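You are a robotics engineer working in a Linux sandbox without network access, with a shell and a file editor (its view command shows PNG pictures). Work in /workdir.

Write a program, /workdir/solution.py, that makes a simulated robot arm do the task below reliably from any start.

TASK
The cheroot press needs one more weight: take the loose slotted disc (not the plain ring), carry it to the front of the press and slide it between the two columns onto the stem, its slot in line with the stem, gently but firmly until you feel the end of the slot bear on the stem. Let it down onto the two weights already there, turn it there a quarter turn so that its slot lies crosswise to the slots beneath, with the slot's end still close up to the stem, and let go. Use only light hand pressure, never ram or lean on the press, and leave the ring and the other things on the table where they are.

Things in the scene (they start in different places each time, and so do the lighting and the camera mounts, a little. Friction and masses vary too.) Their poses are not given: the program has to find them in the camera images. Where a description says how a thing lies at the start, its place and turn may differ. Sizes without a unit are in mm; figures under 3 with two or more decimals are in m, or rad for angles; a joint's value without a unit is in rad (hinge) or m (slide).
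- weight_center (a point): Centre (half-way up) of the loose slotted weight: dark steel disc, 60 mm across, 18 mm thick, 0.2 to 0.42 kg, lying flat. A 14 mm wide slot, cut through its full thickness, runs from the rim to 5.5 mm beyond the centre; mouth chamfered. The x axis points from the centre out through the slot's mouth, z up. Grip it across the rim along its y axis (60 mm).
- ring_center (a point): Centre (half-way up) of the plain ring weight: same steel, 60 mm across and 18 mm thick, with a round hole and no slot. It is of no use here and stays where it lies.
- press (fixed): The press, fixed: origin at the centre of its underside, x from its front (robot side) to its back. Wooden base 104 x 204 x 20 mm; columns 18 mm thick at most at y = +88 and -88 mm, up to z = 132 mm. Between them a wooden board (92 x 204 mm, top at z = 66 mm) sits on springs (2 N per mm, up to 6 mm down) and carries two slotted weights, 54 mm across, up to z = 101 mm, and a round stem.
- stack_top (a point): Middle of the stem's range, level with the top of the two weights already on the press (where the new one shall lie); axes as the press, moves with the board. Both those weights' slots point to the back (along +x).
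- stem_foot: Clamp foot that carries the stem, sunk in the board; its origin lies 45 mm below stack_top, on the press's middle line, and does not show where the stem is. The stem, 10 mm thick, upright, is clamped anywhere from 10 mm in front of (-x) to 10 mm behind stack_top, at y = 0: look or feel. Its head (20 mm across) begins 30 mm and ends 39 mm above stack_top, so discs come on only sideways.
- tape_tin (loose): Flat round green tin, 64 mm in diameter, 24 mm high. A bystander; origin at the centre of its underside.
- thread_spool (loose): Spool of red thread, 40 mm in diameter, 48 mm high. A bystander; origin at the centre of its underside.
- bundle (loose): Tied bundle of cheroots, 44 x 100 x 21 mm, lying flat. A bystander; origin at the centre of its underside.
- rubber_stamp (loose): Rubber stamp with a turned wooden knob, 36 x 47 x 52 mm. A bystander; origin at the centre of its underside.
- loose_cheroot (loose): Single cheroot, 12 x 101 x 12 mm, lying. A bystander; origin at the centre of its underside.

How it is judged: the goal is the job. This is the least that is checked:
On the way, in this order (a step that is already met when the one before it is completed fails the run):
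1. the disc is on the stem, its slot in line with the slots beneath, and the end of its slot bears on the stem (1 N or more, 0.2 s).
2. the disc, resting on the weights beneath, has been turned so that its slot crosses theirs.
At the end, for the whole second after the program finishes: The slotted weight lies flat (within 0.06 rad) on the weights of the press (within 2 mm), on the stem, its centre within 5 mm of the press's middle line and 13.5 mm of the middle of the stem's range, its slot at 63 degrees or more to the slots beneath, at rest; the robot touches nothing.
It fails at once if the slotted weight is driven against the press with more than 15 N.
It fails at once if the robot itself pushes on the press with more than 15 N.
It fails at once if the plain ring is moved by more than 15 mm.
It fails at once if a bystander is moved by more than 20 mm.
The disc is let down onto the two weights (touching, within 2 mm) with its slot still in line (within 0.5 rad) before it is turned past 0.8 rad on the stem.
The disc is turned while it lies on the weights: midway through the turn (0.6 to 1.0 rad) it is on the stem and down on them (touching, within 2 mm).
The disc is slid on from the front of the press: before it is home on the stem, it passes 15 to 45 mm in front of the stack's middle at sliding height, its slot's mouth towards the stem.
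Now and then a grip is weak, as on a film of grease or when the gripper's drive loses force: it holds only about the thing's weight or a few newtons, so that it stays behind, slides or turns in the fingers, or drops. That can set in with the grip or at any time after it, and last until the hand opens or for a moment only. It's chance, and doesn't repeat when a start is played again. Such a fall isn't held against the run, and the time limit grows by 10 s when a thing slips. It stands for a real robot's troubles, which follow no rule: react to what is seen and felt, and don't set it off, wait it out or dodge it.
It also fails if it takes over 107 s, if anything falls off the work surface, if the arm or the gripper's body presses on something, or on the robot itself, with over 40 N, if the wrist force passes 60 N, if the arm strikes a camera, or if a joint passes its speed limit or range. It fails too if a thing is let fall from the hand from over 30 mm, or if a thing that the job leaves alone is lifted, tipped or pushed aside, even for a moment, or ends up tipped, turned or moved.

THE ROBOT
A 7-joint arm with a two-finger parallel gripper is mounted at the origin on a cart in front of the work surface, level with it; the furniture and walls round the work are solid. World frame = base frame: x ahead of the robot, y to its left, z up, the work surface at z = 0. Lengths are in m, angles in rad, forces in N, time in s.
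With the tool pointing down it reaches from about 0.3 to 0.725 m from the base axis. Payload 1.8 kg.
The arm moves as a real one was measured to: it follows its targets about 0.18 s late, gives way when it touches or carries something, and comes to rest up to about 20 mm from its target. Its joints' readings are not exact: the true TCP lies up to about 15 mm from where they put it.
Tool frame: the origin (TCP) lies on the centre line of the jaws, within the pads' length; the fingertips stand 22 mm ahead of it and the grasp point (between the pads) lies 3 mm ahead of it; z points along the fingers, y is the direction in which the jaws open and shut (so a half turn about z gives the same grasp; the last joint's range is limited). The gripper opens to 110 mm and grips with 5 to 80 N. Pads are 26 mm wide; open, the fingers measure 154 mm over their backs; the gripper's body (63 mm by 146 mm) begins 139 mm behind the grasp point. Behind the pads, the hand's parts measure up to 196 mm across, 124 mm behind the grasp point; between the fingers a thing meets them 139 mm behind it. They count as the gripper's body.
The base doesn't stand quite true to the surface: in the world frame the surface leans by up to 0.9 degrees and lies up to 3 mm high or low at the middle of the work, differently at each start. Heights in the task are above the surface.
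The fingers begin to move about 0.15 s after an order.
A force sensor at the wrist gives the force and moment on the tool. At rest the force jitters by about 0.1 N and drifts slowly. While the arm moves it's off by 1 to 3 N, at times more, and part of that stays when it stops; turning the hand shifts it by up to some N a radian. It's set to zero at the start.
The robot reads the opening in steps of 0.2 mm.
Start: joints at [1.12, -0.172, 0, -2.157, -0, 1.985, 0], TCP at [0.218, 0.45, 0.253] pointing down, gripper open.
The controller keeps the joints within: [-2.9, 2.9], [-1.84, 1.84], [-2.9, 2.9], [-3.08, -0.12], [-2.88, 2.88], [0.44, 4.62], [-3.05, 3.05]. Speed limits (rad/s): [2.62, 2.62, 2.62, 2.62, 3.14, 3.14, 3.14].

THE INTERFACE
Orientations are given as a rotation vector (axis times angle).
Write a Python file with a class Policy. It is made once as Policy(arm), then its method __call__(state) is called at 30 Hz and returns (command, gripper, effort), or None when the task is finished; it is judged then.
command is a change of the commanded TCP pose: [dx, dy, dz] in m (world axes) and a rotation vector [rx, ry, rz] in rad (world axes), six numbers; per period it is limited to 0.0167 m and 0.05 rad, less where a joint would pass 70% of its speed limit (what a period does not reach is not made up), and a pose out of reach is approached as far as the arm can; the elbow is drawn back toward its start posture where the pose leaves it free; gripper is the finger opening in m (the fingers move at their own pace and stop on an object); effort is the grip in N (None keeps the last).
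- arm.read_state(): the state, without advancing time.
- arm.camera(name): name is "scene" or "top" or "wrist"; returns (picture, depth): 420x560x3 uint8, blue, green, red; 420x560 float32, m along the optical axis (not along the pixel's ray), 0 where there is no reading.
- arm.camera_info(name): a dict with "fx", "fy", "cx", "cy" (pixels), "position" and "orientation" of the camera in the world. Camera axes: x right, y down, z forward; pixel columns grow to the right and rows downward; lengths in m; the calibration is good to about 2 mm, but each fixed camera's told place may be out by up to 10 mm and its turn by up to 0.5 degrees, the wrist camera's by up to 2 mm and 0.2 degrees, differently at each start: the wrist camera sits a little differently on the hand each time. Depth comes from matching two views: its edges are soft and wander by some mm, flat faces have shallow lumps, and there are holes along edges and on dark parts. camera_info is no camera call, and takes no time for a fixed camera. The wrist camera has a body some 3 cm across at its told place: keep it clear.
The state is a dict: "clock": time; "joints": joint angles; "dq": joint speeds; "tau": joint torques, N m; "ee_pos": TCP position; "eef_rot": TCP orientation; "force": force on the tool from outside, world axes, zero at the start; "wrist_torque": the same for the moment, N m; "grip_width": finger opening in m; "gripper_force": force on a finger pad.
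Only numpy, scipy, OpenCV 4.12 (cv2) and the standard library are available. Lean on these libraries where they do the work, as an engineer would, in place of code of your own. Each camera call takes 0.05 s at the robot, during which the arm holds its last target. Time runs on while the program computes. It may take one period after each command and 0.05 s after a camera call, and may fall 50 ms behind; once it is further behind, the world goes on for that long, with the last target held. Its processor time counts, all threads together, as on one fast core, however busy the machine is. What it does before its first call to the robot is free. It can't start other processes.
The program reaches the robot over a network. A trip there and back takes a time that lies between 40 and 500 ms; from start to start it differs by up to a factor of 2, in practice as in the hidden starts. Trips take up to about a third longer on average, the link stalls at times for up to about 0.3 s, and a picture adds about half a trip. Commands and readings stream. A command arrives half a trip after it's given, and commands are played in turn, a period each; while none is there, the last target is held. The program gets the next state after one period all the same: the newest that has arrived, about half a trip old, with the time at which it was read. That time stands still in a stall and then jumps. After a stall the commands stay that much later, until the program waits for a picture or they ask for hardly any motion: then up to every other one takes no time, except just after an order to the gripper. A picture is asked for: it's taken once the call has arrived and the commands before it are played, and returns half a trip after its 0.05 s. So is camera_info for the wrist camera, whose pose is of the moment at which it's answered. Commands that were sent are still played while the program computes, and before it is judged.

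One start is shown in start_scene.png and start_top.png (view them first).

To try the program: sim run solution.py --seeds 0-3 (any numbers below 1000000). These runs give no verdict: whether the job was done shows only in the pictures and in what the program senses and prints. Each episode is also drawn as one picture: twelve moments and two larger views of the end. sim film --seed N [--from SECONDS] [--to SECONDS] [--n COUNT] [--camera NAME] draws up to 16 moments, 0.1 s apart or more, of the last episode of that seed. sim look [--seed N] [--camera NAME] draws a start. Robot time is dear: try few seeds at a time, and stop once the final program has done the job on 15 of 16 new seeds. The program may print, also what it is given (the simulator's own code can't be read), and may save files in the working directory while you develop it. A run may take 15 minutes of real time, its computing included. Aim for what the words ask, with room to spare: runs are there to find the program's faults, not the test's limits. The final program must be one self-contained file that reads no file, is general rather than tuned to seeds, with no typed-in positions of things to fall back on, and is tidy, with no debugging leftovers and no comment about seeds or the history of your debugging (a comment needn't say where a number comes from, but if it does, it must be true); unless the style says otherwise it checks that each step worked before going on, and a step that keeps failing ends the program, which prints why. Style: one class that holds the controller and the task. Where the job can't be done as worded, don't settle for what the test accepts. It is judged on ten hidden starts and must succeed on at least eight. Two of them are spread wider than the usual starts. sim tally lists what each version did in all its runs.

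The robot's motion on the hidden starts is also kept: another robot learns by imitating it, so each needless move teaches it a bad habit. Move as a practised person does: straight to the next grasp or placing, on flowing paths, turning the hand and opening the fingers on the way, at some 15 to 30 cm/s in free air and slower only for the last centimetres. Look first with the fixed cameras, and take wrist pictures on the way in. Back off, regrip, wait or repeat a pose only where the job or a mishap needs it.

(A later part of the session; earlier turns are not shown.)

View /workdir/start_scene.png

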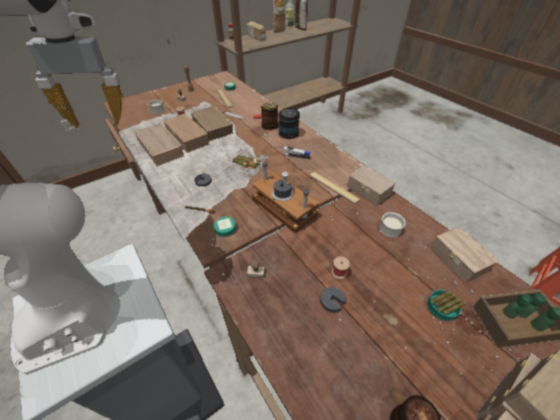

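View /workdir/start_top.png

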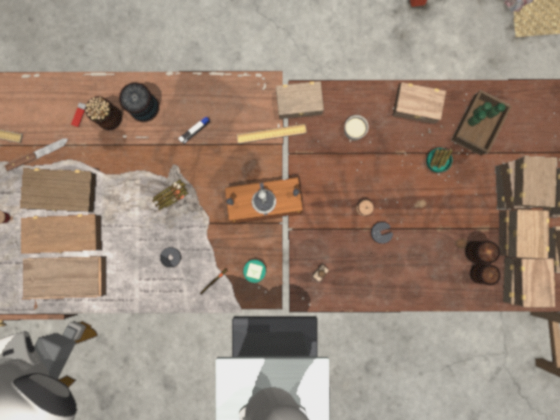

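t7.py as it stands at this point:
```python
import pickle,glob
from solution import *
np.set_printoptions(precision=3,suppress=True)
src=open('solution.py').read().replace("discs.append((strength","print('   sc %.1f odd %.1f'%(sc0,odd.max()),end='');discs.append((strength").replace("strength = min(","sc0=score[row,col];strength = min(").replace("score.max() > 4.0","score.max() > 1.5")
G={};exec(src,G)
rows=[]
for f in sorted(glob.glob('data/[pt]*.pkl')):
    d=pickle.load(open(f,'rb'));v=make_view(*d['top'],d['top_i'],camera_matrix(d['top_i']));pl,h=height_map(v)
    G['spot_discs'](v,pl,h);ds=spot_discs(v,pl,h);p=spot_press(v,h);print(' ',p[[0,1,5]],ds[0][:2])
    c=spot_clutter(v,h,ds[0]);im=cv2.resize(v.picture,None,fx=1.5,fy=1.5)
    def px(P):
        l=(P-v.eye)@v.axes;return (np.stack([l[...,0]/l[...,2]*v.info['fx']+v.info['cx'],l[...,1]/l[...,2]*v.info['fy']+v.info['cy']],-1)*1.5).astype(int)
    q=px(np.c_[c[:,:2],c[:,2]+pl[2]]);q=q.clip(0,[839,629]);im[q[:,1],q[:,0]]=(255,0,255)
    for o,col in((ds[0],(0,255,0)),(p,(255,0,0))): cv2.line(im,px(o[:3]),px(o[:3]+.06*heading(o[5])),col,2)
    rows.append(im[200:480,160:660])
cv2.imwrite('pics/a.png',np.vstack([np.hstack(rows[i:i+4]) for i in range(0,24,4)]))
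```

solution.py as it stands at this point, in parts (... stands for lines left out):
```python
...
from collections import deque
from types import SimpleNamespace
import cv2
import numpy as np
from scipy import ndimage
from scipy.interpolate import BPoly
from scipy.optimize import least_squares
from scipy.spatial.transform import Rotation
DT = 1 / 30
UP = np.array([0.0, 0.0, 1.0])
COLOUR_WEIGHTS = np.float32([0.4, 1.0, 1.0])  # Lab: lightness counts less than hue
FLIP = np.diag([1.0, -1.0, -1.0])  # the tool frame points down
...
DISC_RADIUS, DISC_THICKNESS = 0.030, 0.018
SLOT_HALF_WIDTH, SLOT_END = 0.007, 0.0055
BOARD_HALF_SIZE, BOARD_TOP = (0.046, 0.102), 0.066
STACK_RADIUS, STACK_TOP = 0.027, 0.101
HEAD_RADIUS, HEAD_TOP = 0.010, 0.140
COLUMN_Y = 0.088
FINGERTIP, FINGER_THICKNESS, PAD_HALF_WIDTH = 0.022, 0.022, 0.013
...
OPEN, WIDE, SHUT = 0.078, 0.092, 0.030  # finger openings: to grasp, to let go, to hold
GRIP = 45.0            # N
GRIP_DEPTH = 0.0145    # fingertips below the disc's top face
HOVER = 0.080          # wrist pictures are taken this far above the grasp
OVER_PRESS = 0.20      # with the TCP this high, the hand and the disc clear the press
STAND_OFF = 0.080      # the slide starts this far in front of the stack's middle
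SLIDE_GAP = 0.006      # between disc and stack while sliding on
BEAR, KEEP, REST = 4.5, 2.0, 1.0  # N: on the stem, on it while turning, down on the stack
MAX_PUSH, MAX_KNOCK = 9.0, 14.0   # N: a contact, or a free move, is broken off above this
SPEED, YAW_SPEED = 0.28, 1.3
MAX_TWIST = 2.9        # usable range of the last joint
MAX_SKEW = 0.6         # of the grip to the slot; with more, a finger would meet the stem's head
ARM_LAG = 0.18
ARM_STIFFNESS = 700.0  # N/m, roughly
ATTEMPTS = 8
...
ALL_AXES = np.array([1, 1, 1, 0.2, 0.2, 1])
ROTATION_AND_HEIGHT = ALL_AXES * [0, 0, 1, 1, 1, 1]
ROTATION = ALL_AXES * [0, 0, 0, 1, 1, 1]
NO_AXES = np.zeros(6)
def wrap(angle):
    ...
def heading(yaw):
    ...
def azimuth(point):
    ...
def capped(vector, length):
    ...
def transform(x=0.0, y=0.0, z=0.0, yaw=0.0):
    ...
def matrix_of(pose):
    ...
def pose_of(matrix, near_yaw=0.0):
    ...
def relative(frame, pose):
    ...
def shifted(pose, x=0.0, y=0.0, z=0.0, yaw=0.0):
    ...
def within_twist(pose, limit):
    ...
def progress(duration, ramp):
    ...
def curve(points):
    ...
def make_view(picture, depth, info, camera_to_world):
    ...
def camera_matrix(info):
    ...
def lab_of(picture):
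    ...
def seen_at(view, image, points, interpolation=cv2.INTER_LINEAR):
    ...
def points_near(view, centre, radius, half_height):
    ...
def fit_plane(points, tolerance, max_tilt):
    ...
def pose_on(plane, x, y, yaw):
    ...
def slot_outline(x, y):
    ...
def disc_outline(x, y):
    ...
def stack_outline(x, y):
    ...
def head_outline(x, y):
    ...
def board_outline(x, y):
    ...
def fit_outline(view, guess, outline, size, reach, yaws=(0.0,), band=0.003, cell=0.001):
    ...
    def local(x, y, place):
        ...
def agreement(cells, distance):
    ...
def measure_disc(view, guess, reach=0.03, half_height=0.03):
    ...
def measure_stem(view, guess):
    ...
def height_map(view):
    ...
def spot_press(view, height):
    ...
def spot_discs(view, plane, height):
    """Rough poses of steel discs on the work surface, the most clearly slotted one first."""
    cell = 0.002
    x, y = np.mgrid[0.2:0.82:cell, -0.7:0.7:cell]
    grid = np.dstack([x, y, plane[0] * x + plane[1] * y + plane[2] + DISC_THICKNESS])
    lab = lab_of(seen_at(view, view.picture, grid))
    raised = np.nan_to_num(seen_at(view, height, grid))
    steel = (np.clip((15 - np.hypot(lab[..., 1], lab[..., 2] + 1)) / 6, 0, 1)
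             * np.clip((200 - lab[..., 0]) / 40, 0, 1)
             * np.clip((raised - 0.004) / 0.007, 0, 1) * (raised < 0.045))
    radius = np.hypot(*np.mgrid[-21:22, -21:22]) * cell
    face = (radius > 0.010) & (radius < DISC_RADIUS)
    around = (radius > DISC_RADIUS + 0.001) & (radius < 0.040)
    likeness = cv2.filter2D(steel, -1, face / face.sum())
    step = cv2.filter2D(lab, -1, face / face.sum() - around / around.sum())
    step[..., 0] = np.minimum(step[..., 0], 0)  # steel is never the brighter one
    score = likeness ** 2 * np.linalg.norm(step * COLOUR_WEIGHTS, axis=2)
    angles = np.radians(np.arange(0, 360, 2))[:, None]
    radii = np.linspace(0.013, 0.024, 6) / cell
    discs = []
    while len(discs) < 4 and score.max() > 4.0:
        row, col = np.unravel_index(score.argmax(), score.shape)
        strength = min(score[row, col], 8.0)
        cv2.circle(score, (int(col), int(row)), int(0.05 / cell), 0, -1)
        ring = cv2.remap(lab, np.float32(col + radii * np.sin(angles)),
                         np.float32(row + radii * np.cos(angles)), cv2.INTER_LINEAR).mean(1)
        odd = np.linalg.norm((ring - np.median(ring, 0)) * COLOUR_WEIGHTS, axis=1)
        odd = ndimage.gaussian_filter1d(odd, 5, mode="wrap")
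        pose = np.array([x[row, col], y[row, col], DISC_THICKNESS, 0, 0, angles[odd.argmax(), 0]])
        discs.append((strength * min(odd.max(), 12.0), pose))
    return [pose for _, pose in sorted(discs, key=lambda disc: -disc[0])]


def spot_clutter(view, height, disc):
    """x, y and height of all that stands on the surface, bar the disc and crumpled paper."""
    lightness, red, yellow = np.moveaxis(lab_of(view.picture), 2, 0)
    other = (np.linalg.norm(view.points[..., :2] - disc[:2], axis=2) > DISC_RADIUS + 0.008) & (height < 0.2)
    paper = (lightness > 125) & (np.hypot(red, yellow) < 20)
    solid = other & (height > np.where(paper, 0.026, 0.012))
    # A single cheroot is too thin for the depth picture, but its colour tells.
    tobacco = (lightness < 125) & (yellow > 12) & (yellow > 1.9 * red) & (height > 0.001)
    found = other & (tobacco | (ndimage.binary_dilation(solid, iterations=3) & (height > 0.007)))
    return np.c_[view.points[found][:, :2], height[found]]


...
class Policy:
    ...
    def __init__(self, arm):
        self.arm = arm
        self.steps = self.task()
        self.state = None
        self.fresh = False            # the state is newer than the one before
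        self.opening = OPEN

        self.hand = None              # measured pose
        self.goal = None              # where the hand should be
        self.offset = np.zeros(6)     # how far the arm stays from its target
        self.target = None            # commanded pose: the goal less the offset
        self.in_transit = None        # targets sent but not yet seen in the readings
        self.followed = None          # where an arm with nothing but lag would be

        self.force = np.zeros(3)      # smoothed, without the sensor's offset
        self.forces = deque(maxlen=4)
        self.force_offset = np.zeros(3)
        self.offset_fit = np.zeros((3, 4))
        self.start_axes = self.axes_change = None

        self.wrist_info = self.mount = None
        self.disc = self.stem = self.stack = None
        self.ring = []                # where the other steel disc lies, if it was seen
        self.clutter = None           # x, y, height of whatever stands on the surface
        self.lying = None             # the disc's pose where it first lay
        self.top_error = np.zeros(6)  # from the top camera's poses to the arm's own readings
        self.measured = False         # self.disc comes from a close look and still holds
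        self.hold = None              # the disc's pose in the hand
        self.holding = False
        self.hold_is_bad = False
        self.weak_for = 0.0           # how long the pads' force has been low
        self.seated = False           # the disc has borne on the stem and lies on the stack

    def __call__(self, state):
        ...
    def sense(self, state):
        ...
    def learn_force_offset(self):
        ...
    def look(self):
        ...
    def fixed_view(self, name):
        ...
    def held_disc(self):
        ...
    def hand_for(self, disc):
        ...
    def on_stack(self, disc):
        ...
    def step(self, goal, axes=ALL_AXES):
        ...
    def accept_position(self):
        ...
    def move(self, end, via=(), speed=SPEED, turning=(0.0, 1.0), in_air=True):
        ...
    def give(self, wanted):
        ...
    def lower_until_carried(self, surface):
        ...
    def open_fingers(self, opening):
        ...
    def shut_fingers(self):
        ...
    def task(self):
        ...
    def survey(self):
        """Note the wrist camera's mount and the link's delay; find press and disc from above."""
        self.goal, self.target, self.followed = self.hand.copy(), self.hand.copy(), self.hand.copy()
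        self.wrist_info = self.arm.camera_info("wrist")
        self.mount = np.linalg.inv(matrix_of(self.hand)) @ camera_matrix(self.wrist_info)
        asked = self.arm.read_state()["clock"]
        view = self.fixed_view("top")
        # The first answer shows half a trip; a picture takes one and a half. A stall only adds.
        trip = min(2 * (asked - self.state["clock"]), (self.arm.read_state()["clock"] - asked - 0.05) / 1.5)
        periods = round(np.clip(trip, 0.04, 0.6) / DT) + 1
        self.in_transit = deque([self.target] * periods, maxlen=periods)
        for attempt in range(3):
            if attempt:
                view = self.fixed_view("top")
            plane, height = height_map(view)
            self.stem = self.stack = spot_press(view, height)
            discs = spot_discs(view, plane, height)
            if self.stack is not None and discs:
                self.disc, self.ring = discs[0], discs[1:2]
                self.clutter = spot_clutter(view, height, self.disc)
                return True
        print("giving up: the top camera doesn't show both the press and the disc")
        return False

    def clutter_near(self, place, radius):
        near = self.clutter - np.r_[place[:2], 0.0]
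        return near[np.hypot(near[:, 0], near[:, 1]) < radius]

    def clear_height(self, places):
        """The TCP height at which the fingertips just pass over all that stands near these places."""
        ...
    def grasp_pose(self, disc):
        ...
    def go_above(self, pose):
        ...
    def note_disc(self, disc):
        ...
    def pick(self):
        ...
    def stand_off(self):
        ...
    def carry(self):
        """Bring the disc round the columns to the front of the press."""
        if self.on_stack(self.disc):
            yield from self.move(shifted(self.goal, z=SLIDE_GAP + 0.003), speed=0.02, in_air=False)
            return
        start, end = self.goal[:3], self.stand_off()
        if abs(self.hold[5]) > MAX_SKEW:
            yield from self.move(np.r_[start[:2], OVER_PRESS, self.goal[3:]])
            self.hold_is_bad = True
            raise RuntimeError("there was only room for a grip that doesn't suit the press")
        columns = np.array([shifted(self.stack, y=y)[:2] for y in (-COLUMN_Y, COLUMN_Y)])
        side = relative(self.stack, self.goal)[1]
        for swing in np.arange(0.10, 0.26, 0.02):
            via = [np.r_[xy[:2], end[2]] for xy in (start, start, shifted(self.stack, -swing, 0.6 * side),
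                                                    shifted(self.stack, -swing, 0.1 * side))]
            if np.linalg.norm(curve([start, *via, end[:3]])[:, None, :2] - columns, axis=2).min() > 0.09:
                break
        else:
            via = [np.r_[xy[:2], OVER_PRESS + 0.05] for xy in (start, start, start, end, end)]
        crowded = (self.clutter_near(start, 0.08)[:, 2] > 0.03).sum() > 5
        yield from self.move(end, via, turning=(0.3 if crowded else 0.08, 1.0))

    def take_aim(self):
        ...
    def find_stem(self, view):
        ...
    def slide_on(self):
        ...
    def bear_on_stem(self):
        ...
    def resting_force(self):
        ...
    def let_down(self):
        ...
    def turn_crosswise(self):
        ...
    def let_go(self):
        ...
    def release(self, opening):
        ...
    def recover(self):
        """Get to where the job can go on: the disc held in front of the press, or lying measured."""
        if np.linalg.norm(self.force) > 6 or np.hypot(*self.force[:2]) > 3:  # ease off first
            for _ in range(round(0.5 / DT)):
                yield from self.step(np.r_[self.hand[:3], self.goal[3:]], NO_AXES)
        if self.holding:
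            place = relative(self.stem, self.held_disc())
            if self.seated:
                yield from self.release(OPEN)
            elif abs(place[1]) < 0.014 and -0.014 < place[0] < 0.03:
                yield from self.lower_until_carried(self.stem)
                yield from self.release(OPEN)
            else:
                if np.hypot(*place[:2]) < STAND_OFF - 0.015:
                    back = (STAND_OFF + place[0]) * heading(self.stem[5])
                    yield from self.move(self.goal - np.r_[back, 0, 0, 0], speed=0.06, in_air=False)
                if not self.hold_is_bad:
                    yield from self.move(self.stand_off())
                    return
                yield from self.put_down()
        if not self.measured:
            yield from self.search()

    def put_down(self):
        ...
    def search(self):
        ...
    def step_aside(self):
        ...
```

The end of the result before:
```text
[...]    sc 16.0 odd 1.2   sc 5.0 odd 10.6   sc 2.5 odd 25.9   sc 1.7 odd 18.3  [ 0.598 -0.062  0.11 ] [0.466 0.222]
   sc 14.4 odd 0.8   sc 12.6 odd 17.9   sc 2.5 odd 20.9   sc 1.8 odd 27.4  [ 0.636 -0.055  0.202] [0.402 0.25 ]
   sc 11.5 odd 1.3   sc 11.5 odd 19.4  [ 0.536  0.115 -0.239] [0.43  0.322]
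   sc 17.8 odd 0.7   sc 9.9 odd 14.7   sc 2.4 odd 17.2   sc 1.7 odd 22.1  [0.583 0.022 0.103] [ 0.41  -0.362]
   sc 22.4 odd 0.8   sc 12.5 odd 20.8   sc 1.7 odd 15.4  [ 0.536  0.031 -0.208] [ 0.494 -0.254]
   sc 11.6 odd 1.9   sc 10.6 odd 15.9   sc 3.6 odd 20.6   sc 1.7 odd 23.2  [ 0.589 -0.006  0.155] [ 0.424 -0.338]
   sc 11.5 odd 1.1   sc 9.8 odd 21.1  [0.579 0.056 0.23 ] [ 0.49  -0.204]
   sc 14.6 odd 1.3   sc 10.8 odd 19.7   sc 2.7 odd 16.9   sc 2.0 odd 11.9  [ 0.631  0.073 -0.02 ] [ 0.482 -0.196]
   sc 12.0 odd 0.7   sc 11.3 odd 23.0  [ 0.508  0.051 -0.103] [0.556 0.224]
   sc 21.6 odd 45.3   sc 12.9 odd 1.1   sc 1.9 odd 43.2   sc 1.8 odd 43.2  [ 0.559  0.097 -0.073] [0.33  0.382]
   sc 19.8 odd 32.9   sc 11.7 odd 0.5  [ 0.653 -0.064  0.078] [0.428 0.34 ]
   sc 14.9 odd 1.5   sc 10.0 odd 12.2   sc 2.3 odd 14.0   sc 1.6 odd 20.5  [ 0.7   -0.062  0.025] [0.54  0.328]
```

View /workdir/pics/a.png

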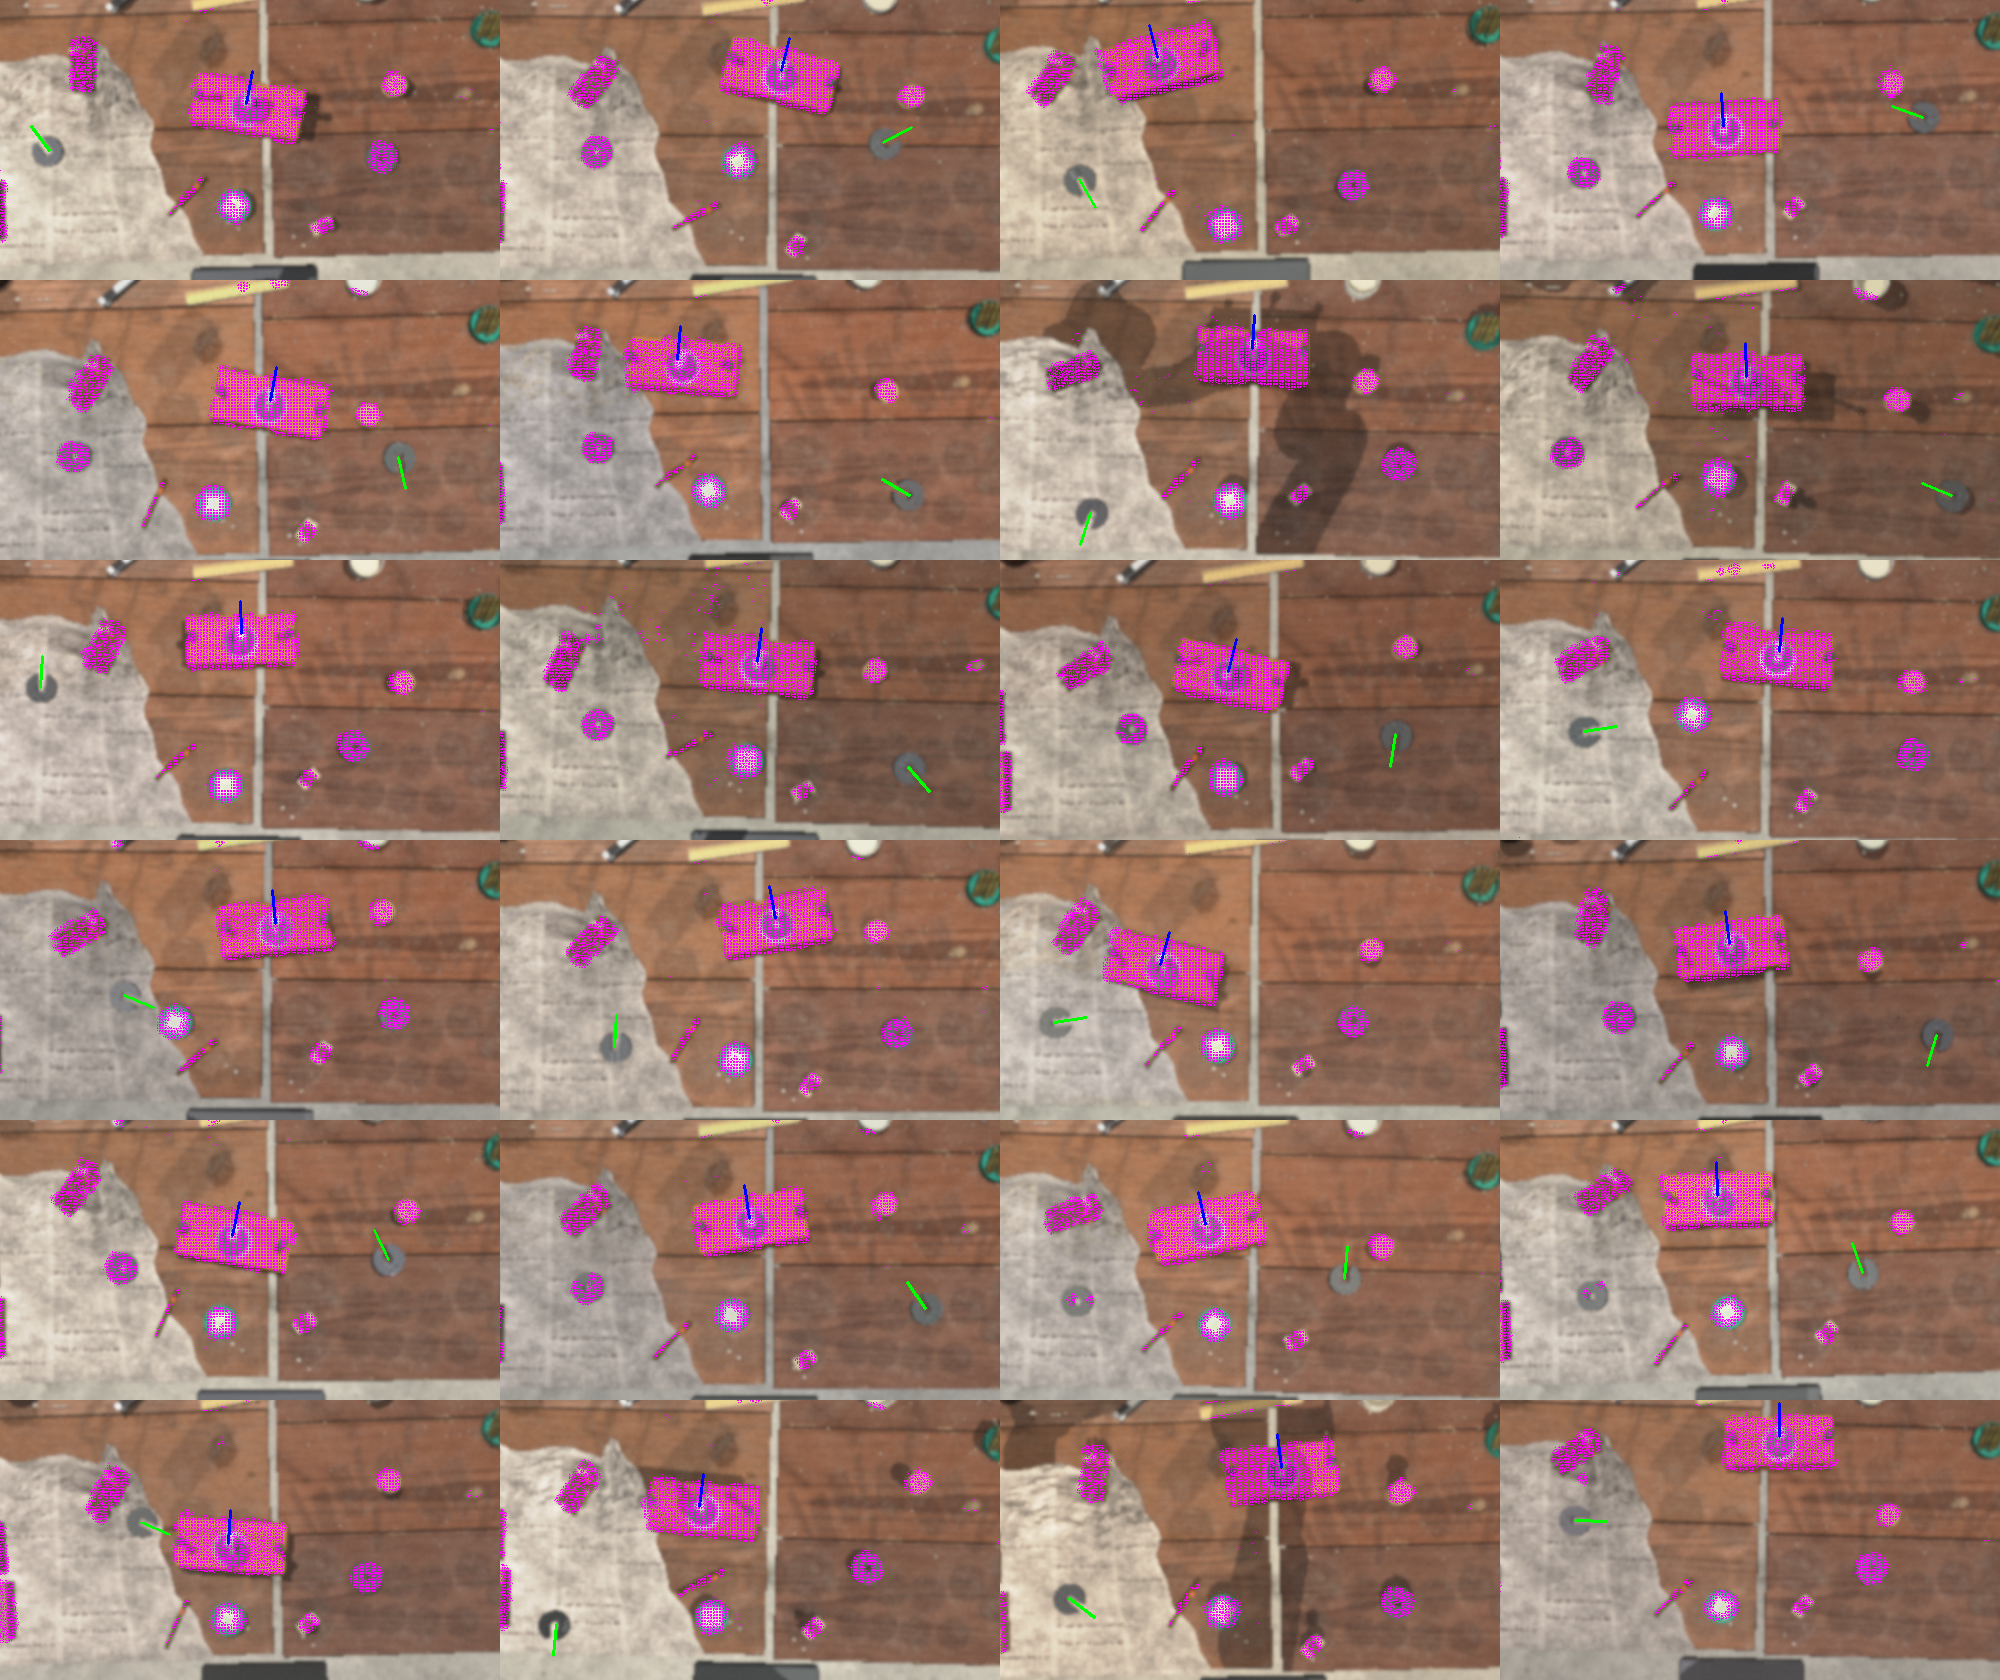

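```bash
cd /workdir; python3 - <<'E'
s=open('solution.py').read()
def rep(a,b):
    global s
    assert s.count(a)==1,a
    s=s.replace(a,b)
def between(a,b,new):
    global s
    i=s.index(a);j=s.index(b,i);s=s[:i]+new+s[j:]
between('''    step = cv2.filter2D(lab''','''    angles = np.radians''','''    rim = face / face.sum() - around / around.sum()
    colour_step = cv2.filter2D(lab * COLOUR_WEIGHTS, -1, rim)
    colour_step[..., 0] = np.minimum(colour_step[..., 0], 0)  # steel is never the brighter one
    height_step = np.clip(cv2.filter2D(raised, -1, rim) / DISC_THICKNESS, 0, 1)
    score = likeness ** 3 * (np.linalg.norm(colour_step, axis=2) + 15 * height_step)
''')
rep("score.max() > 4.0","score.max() > 3.0")
rep("def spot_clutter(view, height, disc):","def spot_clutter(view, height, disc, rings):")
rep('''    # A single cheroot''','''    for ring in rings:
        solid |= np.linalg.norm(view.points[..., :2] - ring[:2], axis=2) < DISC_RADIUS
    # A single cheroot''')
rep('''                self.disc, self.ring = discs[0], discs[1:2]
                self.clutter = spot_clutter(view, height, self.disc)
''','''                self.overview = view, height
                self.choose(discs[0], discs[1:2])
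''')
rep('''    def clutter_near(''','''    def choose(self, disc, ring):
        """Take `disc` for the slotted one, and all else on the surface for clutter."""
        self.disc, self.ring = disc, ring
        self.clutter = spot_clutter(*self.overview, disc, ring)

    def clutter_near(''')
rep('''        self.disc = self.stem = self.stack = None
''','''        self.overview = None          # the first top view and its heights
        self.disc = self.stem = self.stack = None
''')
rep('''        if not self.measured:
            yield from self.search()
''','''        if self.lying is None and self.ring:  # no slot was seen from close by: try the other disc
            self.choose(self.ring[0], [self.disc])
        elif not self.measured:
            yield from self.search()
''')
rep("axis=2).min() > 0.09:","axis=2).min() > 0.085:")
open('solution.py','w').write(s)
E
sed -i 's/spot_clutter(v,h,ds\[0\])/spot_clutter(v,h,ds[0],ds[1:2])/; s/score.max() > 4.0/score.max() > 3.0/' t7.py; python3 t7.py
cat > t8.py <<'E'
import pickle,glob
from solution import *
np.set_printoptions(precision=3,suppress=True)
class P(Policy):
    def step(s,goal,axes=None):
        s.goal=np.array(goal);s.hand=s.goal;s.tr.append(s.goal);yield 0
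def clr(s,tr,rad,below):
    m=9
    for g in tr:
        if g[2]<.045: continue
        c=s.clutter[s.clutter[:,2]>g[2]-below]
        if len(c)>3: m=min(m,np.sort(np.linalg.norm(c[:,:2]-g[:2],axis=1))[3]-rad)
    return m
for f in sorted(glob.glob('data/[pt]*.pkl')):
    d=pickle.load(open(f,'rb'));v=make_view(*d['top'],d['top_i'],camera_matrix(d['top_i']));pl,h=height_map(v)
    s=P(None);ds=spot_discs(v,pl,h);s.stem=s.stack=spot_press(v,h);s.overview=v,h;s.choose(ds[0],ds[1:2])
    s.hand=s.goal=np.array([.218,.45,.253,0,0,1.12]);s.tr=[]
    g=s.grasp_pose(s.disc);list(s.go_above(g));a=np.array(s.tr);s.tr=[];s.goal=s.hand=g;s.hold=relative(g,s.disc);list(s.carry());b=np.array(s.tr)
    tw=lambda t:abs(np.diff(t[:,5]-np.arctan2(t[:,1],t[:,0]))).max()*30
    print('skew %.2f  appr %.1fs clr %.3f rmin %.2f hover %.3f tw %.1f| carry %.1fs clr %.3f zmax %.3f rmin %.2f tw %.1f'%(s.hold[5],len(a)/30,clr(s,a,.062,.04),np.hypot(*a[:,:2].T).min(),a[-1,2],tw(a),len(b)/30,clr(s,b[:-12],.052,.035),b[:,2].max(),np.hypot(*b[:,:2].T).min(),tw(b)))
E
python3 t8.py
```

```text
   sc 22.9 odd 0.5   sc 12.9 odd 29.2  [ 0.576 -0.005 -0.209] [0.502 0.382]
   sc 25.9 odd 0.9   sc 14.7 odd 20.9  [ 0.649 -0.054 -0.246] [ 0.522 -0.25 ]
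   sc 18.5 odd 0.6   sc 17.1 odd 28.8   sc 1.7 odd 16.5  [0.638 0.153 0.215] [0.42  0.314]
   sc 25.0 odd 0.9   sc 16.6 odd 18.6  [0.526 0.035 0.027] [ 0.546 -0.344]
   sc 19.6 odd 1.2   sc 16.6 odd 17.6   sc 2.5 odd 21.4  [ 0.559 -0.053 -0.215] [ 0.448 -0.292]
   sc 24.0 odd 1.2   sc 10.7 odd 18.8   sc 2.2 odd 25.5  [ 0.624  0.117 -0.122] [ 0.364 -0.312]
   sc 23.0 odd 36.0   sc 22.9 odd 0.5  [ 0.65  -0.043 -0.041] [0.348 0.256]
   sc 33.9 odd 1.6   sc 12.1 odd 14.5  [ 0.585 -0.01   0.036] [ 0.378 -0.406]
   sc 22.9 odd 0.6   sc 18.1 odd 39.3  [ 0.64  -0.004  0.061] [0.54  0.378]
   sc 23.1 odd 0.9   sc 14.5 odd 15.1   sc 1.7 odd 15.6   sc 1.6 odd 9.8  [ 0.574 -0.02  -0.075] [ 0.388 -0.306]
   sc 20.1 odd 0.9   sc 12.9 odd 12.2  [ 0.58   0.056 -0.246] [ 0.464 -0.258]
   sc 21.6 odd 0.8   sc 13.2 odd 24.5   sc 3.3 odd 26.4   sc 1.6 odd 17.5  [ 0.611 -0.072 -0.095] [0.464 0.286]
   sc 24.8 odd 1.2   sc 7.1 odd 10.6   sc 1.6 odd 27.4  [ 0.598 -0.062  0.11 ] [0.466 0.222]
   sc 21.0 odd 0.8   sc 16.2 odd 17.9   sc 1.6 odd 20.9  [ 0.636 -0.055  0.202] [0.4  0.25]
   sc 17.7 odd 1.3   sc 16.4 odd 19.4  [ 0.536  0.115 -0.239] [0.43  0.322]
   sc 25.5 odd 1.2   sc 14.1 odd 14.6   sc 1.7 odd 17.2   sc 1.5 odd 23.6  [0.583 0.022 0.103] [ 0.41  -0.364]
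   sc 29.0 odd 0.8   sc 15.8 odd 20.8  [ 0.536  0.031 -0.208] [ 0.494 -0.254]
   sc 16.0 odd 1.8   sc 15.0 odd 15.9   sc 2.8 odd 20.4  [ 0.589 -0.006  0.155] [ 0.424 -0.338]
   sc 14.6 odd 1.1   sc 12.4 odd 21.1  [0.579 0.056 0.23 ] [ 0.49  -0.204]
   sc 20.1 odd 1.3   sc 13.7 odd 19.7   sc 1.8 odd 19.9  [ 0.631  0.073 -0.02 ] [ 0.482 -0.196]
   sc 19.9 odd 0.7   sc 14.6 odd 23.0  [ 0.508  0.051 -0.103] [0.556 0.224]
   sc 21.4 odd 0.8   sc 19.8 odd 45.3   sc 2.4 odd 6.4   sc 1.8 odd 43.2  [ 0.559  0.097 -0.073] [0.33  0.382]
   sc 21.5 odd 31.6   sc 19.9 odd 0.5  [ 0.653 -0.064  0.078] [0.428 0.342]
   sc 25.4 odd 1.5   sc 12.8 odd 12.2   sc 1.6 odd 14.3  [ 0.7   -0.062  0.025] [0.54  0.328]
skew -0.00  appr 1.7s clr 0.236 rmin 0.50 hover 0.105 tw 0.1| carry 2.1s clr 0.040 zmax 0.143 rmin 0.50 tw 0.4
skew 0.00  appr 3.3s clr 0.074 rmin 0.39 hover 0.105 tw 0.4| carry 1.6s clr 0.032 zmax 0.143 rmin 0.55 tw 0.7
skew 0.12  appr 2.4s clr 0.143 rmin 0.50 hover 0.105 tw 1.6| carry 3.4s clr 0.029 zmax 0.143 rmin 0.52 tw 1.3
skew -0.00  appr 3.7s clr 0.089 rmin 0.38 hover 0.105 tw 0.8| carry 2.2s clr 0.012 zmax 0.143 rmin 0.44 tw 1.7
skew 0.00  appr 3.7s clr 0.053 rmin 0.37 hover 0.105 tw 0.9| carry 2.8s clr 0.030 zmax 0.143 rmin 0.47 tw 1.3
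skew 0.00  appr 3.4s clr 0.190 rmin 0.34 hover 0.105 tw 0.8| carry 2.5s clr 0.031 zmax 0.143 rmin 0.47 tw 1.2
skew -0.00  appr 1.9s clr 0.117 rmin 0.43 hover 0.105 tw 1.7| carry 2.9s clr 0.043 zmax 0.143 rmin 0.43 tw 1.2
skew 0.00  appr 3.7s clr 0.093 rmin 0.34 hover 0.105 tw 0.8| carry 2.3s clr 0.038 zmax 0.143 rmin 0.50 tw 1.3
skew -0.00  appr 1.8s clr 0.235 rmin 0.50 hover 0.105 tw 0.5| carry 2.2s clr 0.034 zmax 0.143 rmin 0.55 tw 0.5
skew -0.00  appr 3.5s clr 0.186 rmin 0.35 hover 0.105 tw 0.9| carry 2.5s clr 0.031 zmax 0.143 rmin 0.48 tw 1.3
skew -0.00  appr 4.0s clr 0.087 rmin 0.37 hover 0.106 tw 1.0| carry 3.1s clr 0.024 zmax 0.143 rmin 0.47 tw 1.3
skew 0.00  appr 2.5s clr 0.229 rmin 0.50 hover 0.105 tw 1.0| carry 2.1s clr 0.039 zmax 0.143 rmin 0.52 tw 1.4
skew 0.00  appr 2.9s clr 0.161 rmin 0.48 hover 0.105 tw 1.2| carry 2.3s clr 0.027 zmax 0.143 rmin 0.49 tw 1.7
skew -0.00  appr 1.6s clr 0.232 rmin 0.46 hover 0.105 tw 0.5| carry 2.1s clr 0.046 zmax 0.143 rmin 0.47 tw 0.7
skew 0.00  appr 2.5s clr 0.103 rmin 0.50 hover 0.105 tw 1.1| carry 1.5s clr 0.054 zmax 0.143 rmin 0.48 tw 1.7
skew -0.00  appr 4.1s clr 0.134 rmin 0.35 hover 0.105 tw 1.0| carry 3.6s clr 0.031 zmax 0.143 rmin 0.50 tw 1.3
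skew 0.00  appr 3.3s clr 0.090 rmin 0.38 hover 0.105 tw 0.5| carry 2.0s clr 0.022 zmax 0.143 rmin 0.42 tw 1.3
skew -0.00  appr 3.5s clr 0.139 rmin 0.36 hover 0.105 tw 0.6| carry 2.0s clr 0.031 zmax 0.143 rmin 0.51 tw 0.9
skew 0.00  appr 3.1s clr 0.093 rmin 0.39 hover 0.105 tw 0.3| carry 1.7s clr 0.017 zmax 0.143 rmin 0.50 tw 0.3
skew -0.00  appr 3.1s clr 0.136 rmin 0.38 hover 0.105 tw 0.4| carry 1.8s clr 0.042 zmax 0.143 rmin 0.52 tw 0.8
skew 0.00  appr 2.9s clr 0.031 rmin 0.50 hover 0.116 tw 1.1| carry 2.6s clr 0.012 zmax 0.245 rmin 0.43 tw 1.6
skew 0.00  appr 2.0s clr 0.234 rmin 0.50 hover 0.105 tw 1.5| carry 3.1s clr 0.032 zmax 0.143 rmin 0.49 tw 1.3
skew 0.00  appr 3.0s clr 0.132 rmin 0.50 hover 0.105 tw 1.2| carry 2.5s clr 0.040 zmax 0.143 rmin 0.53 tw 1.7
skew -0.00  appr 2.6s clr 0.201 rmin 0.50 hover 0.105 tw 1.2| carry 2.2s clr 0.024 zmax 0.143 rmin 0.60 tw 1.5
```

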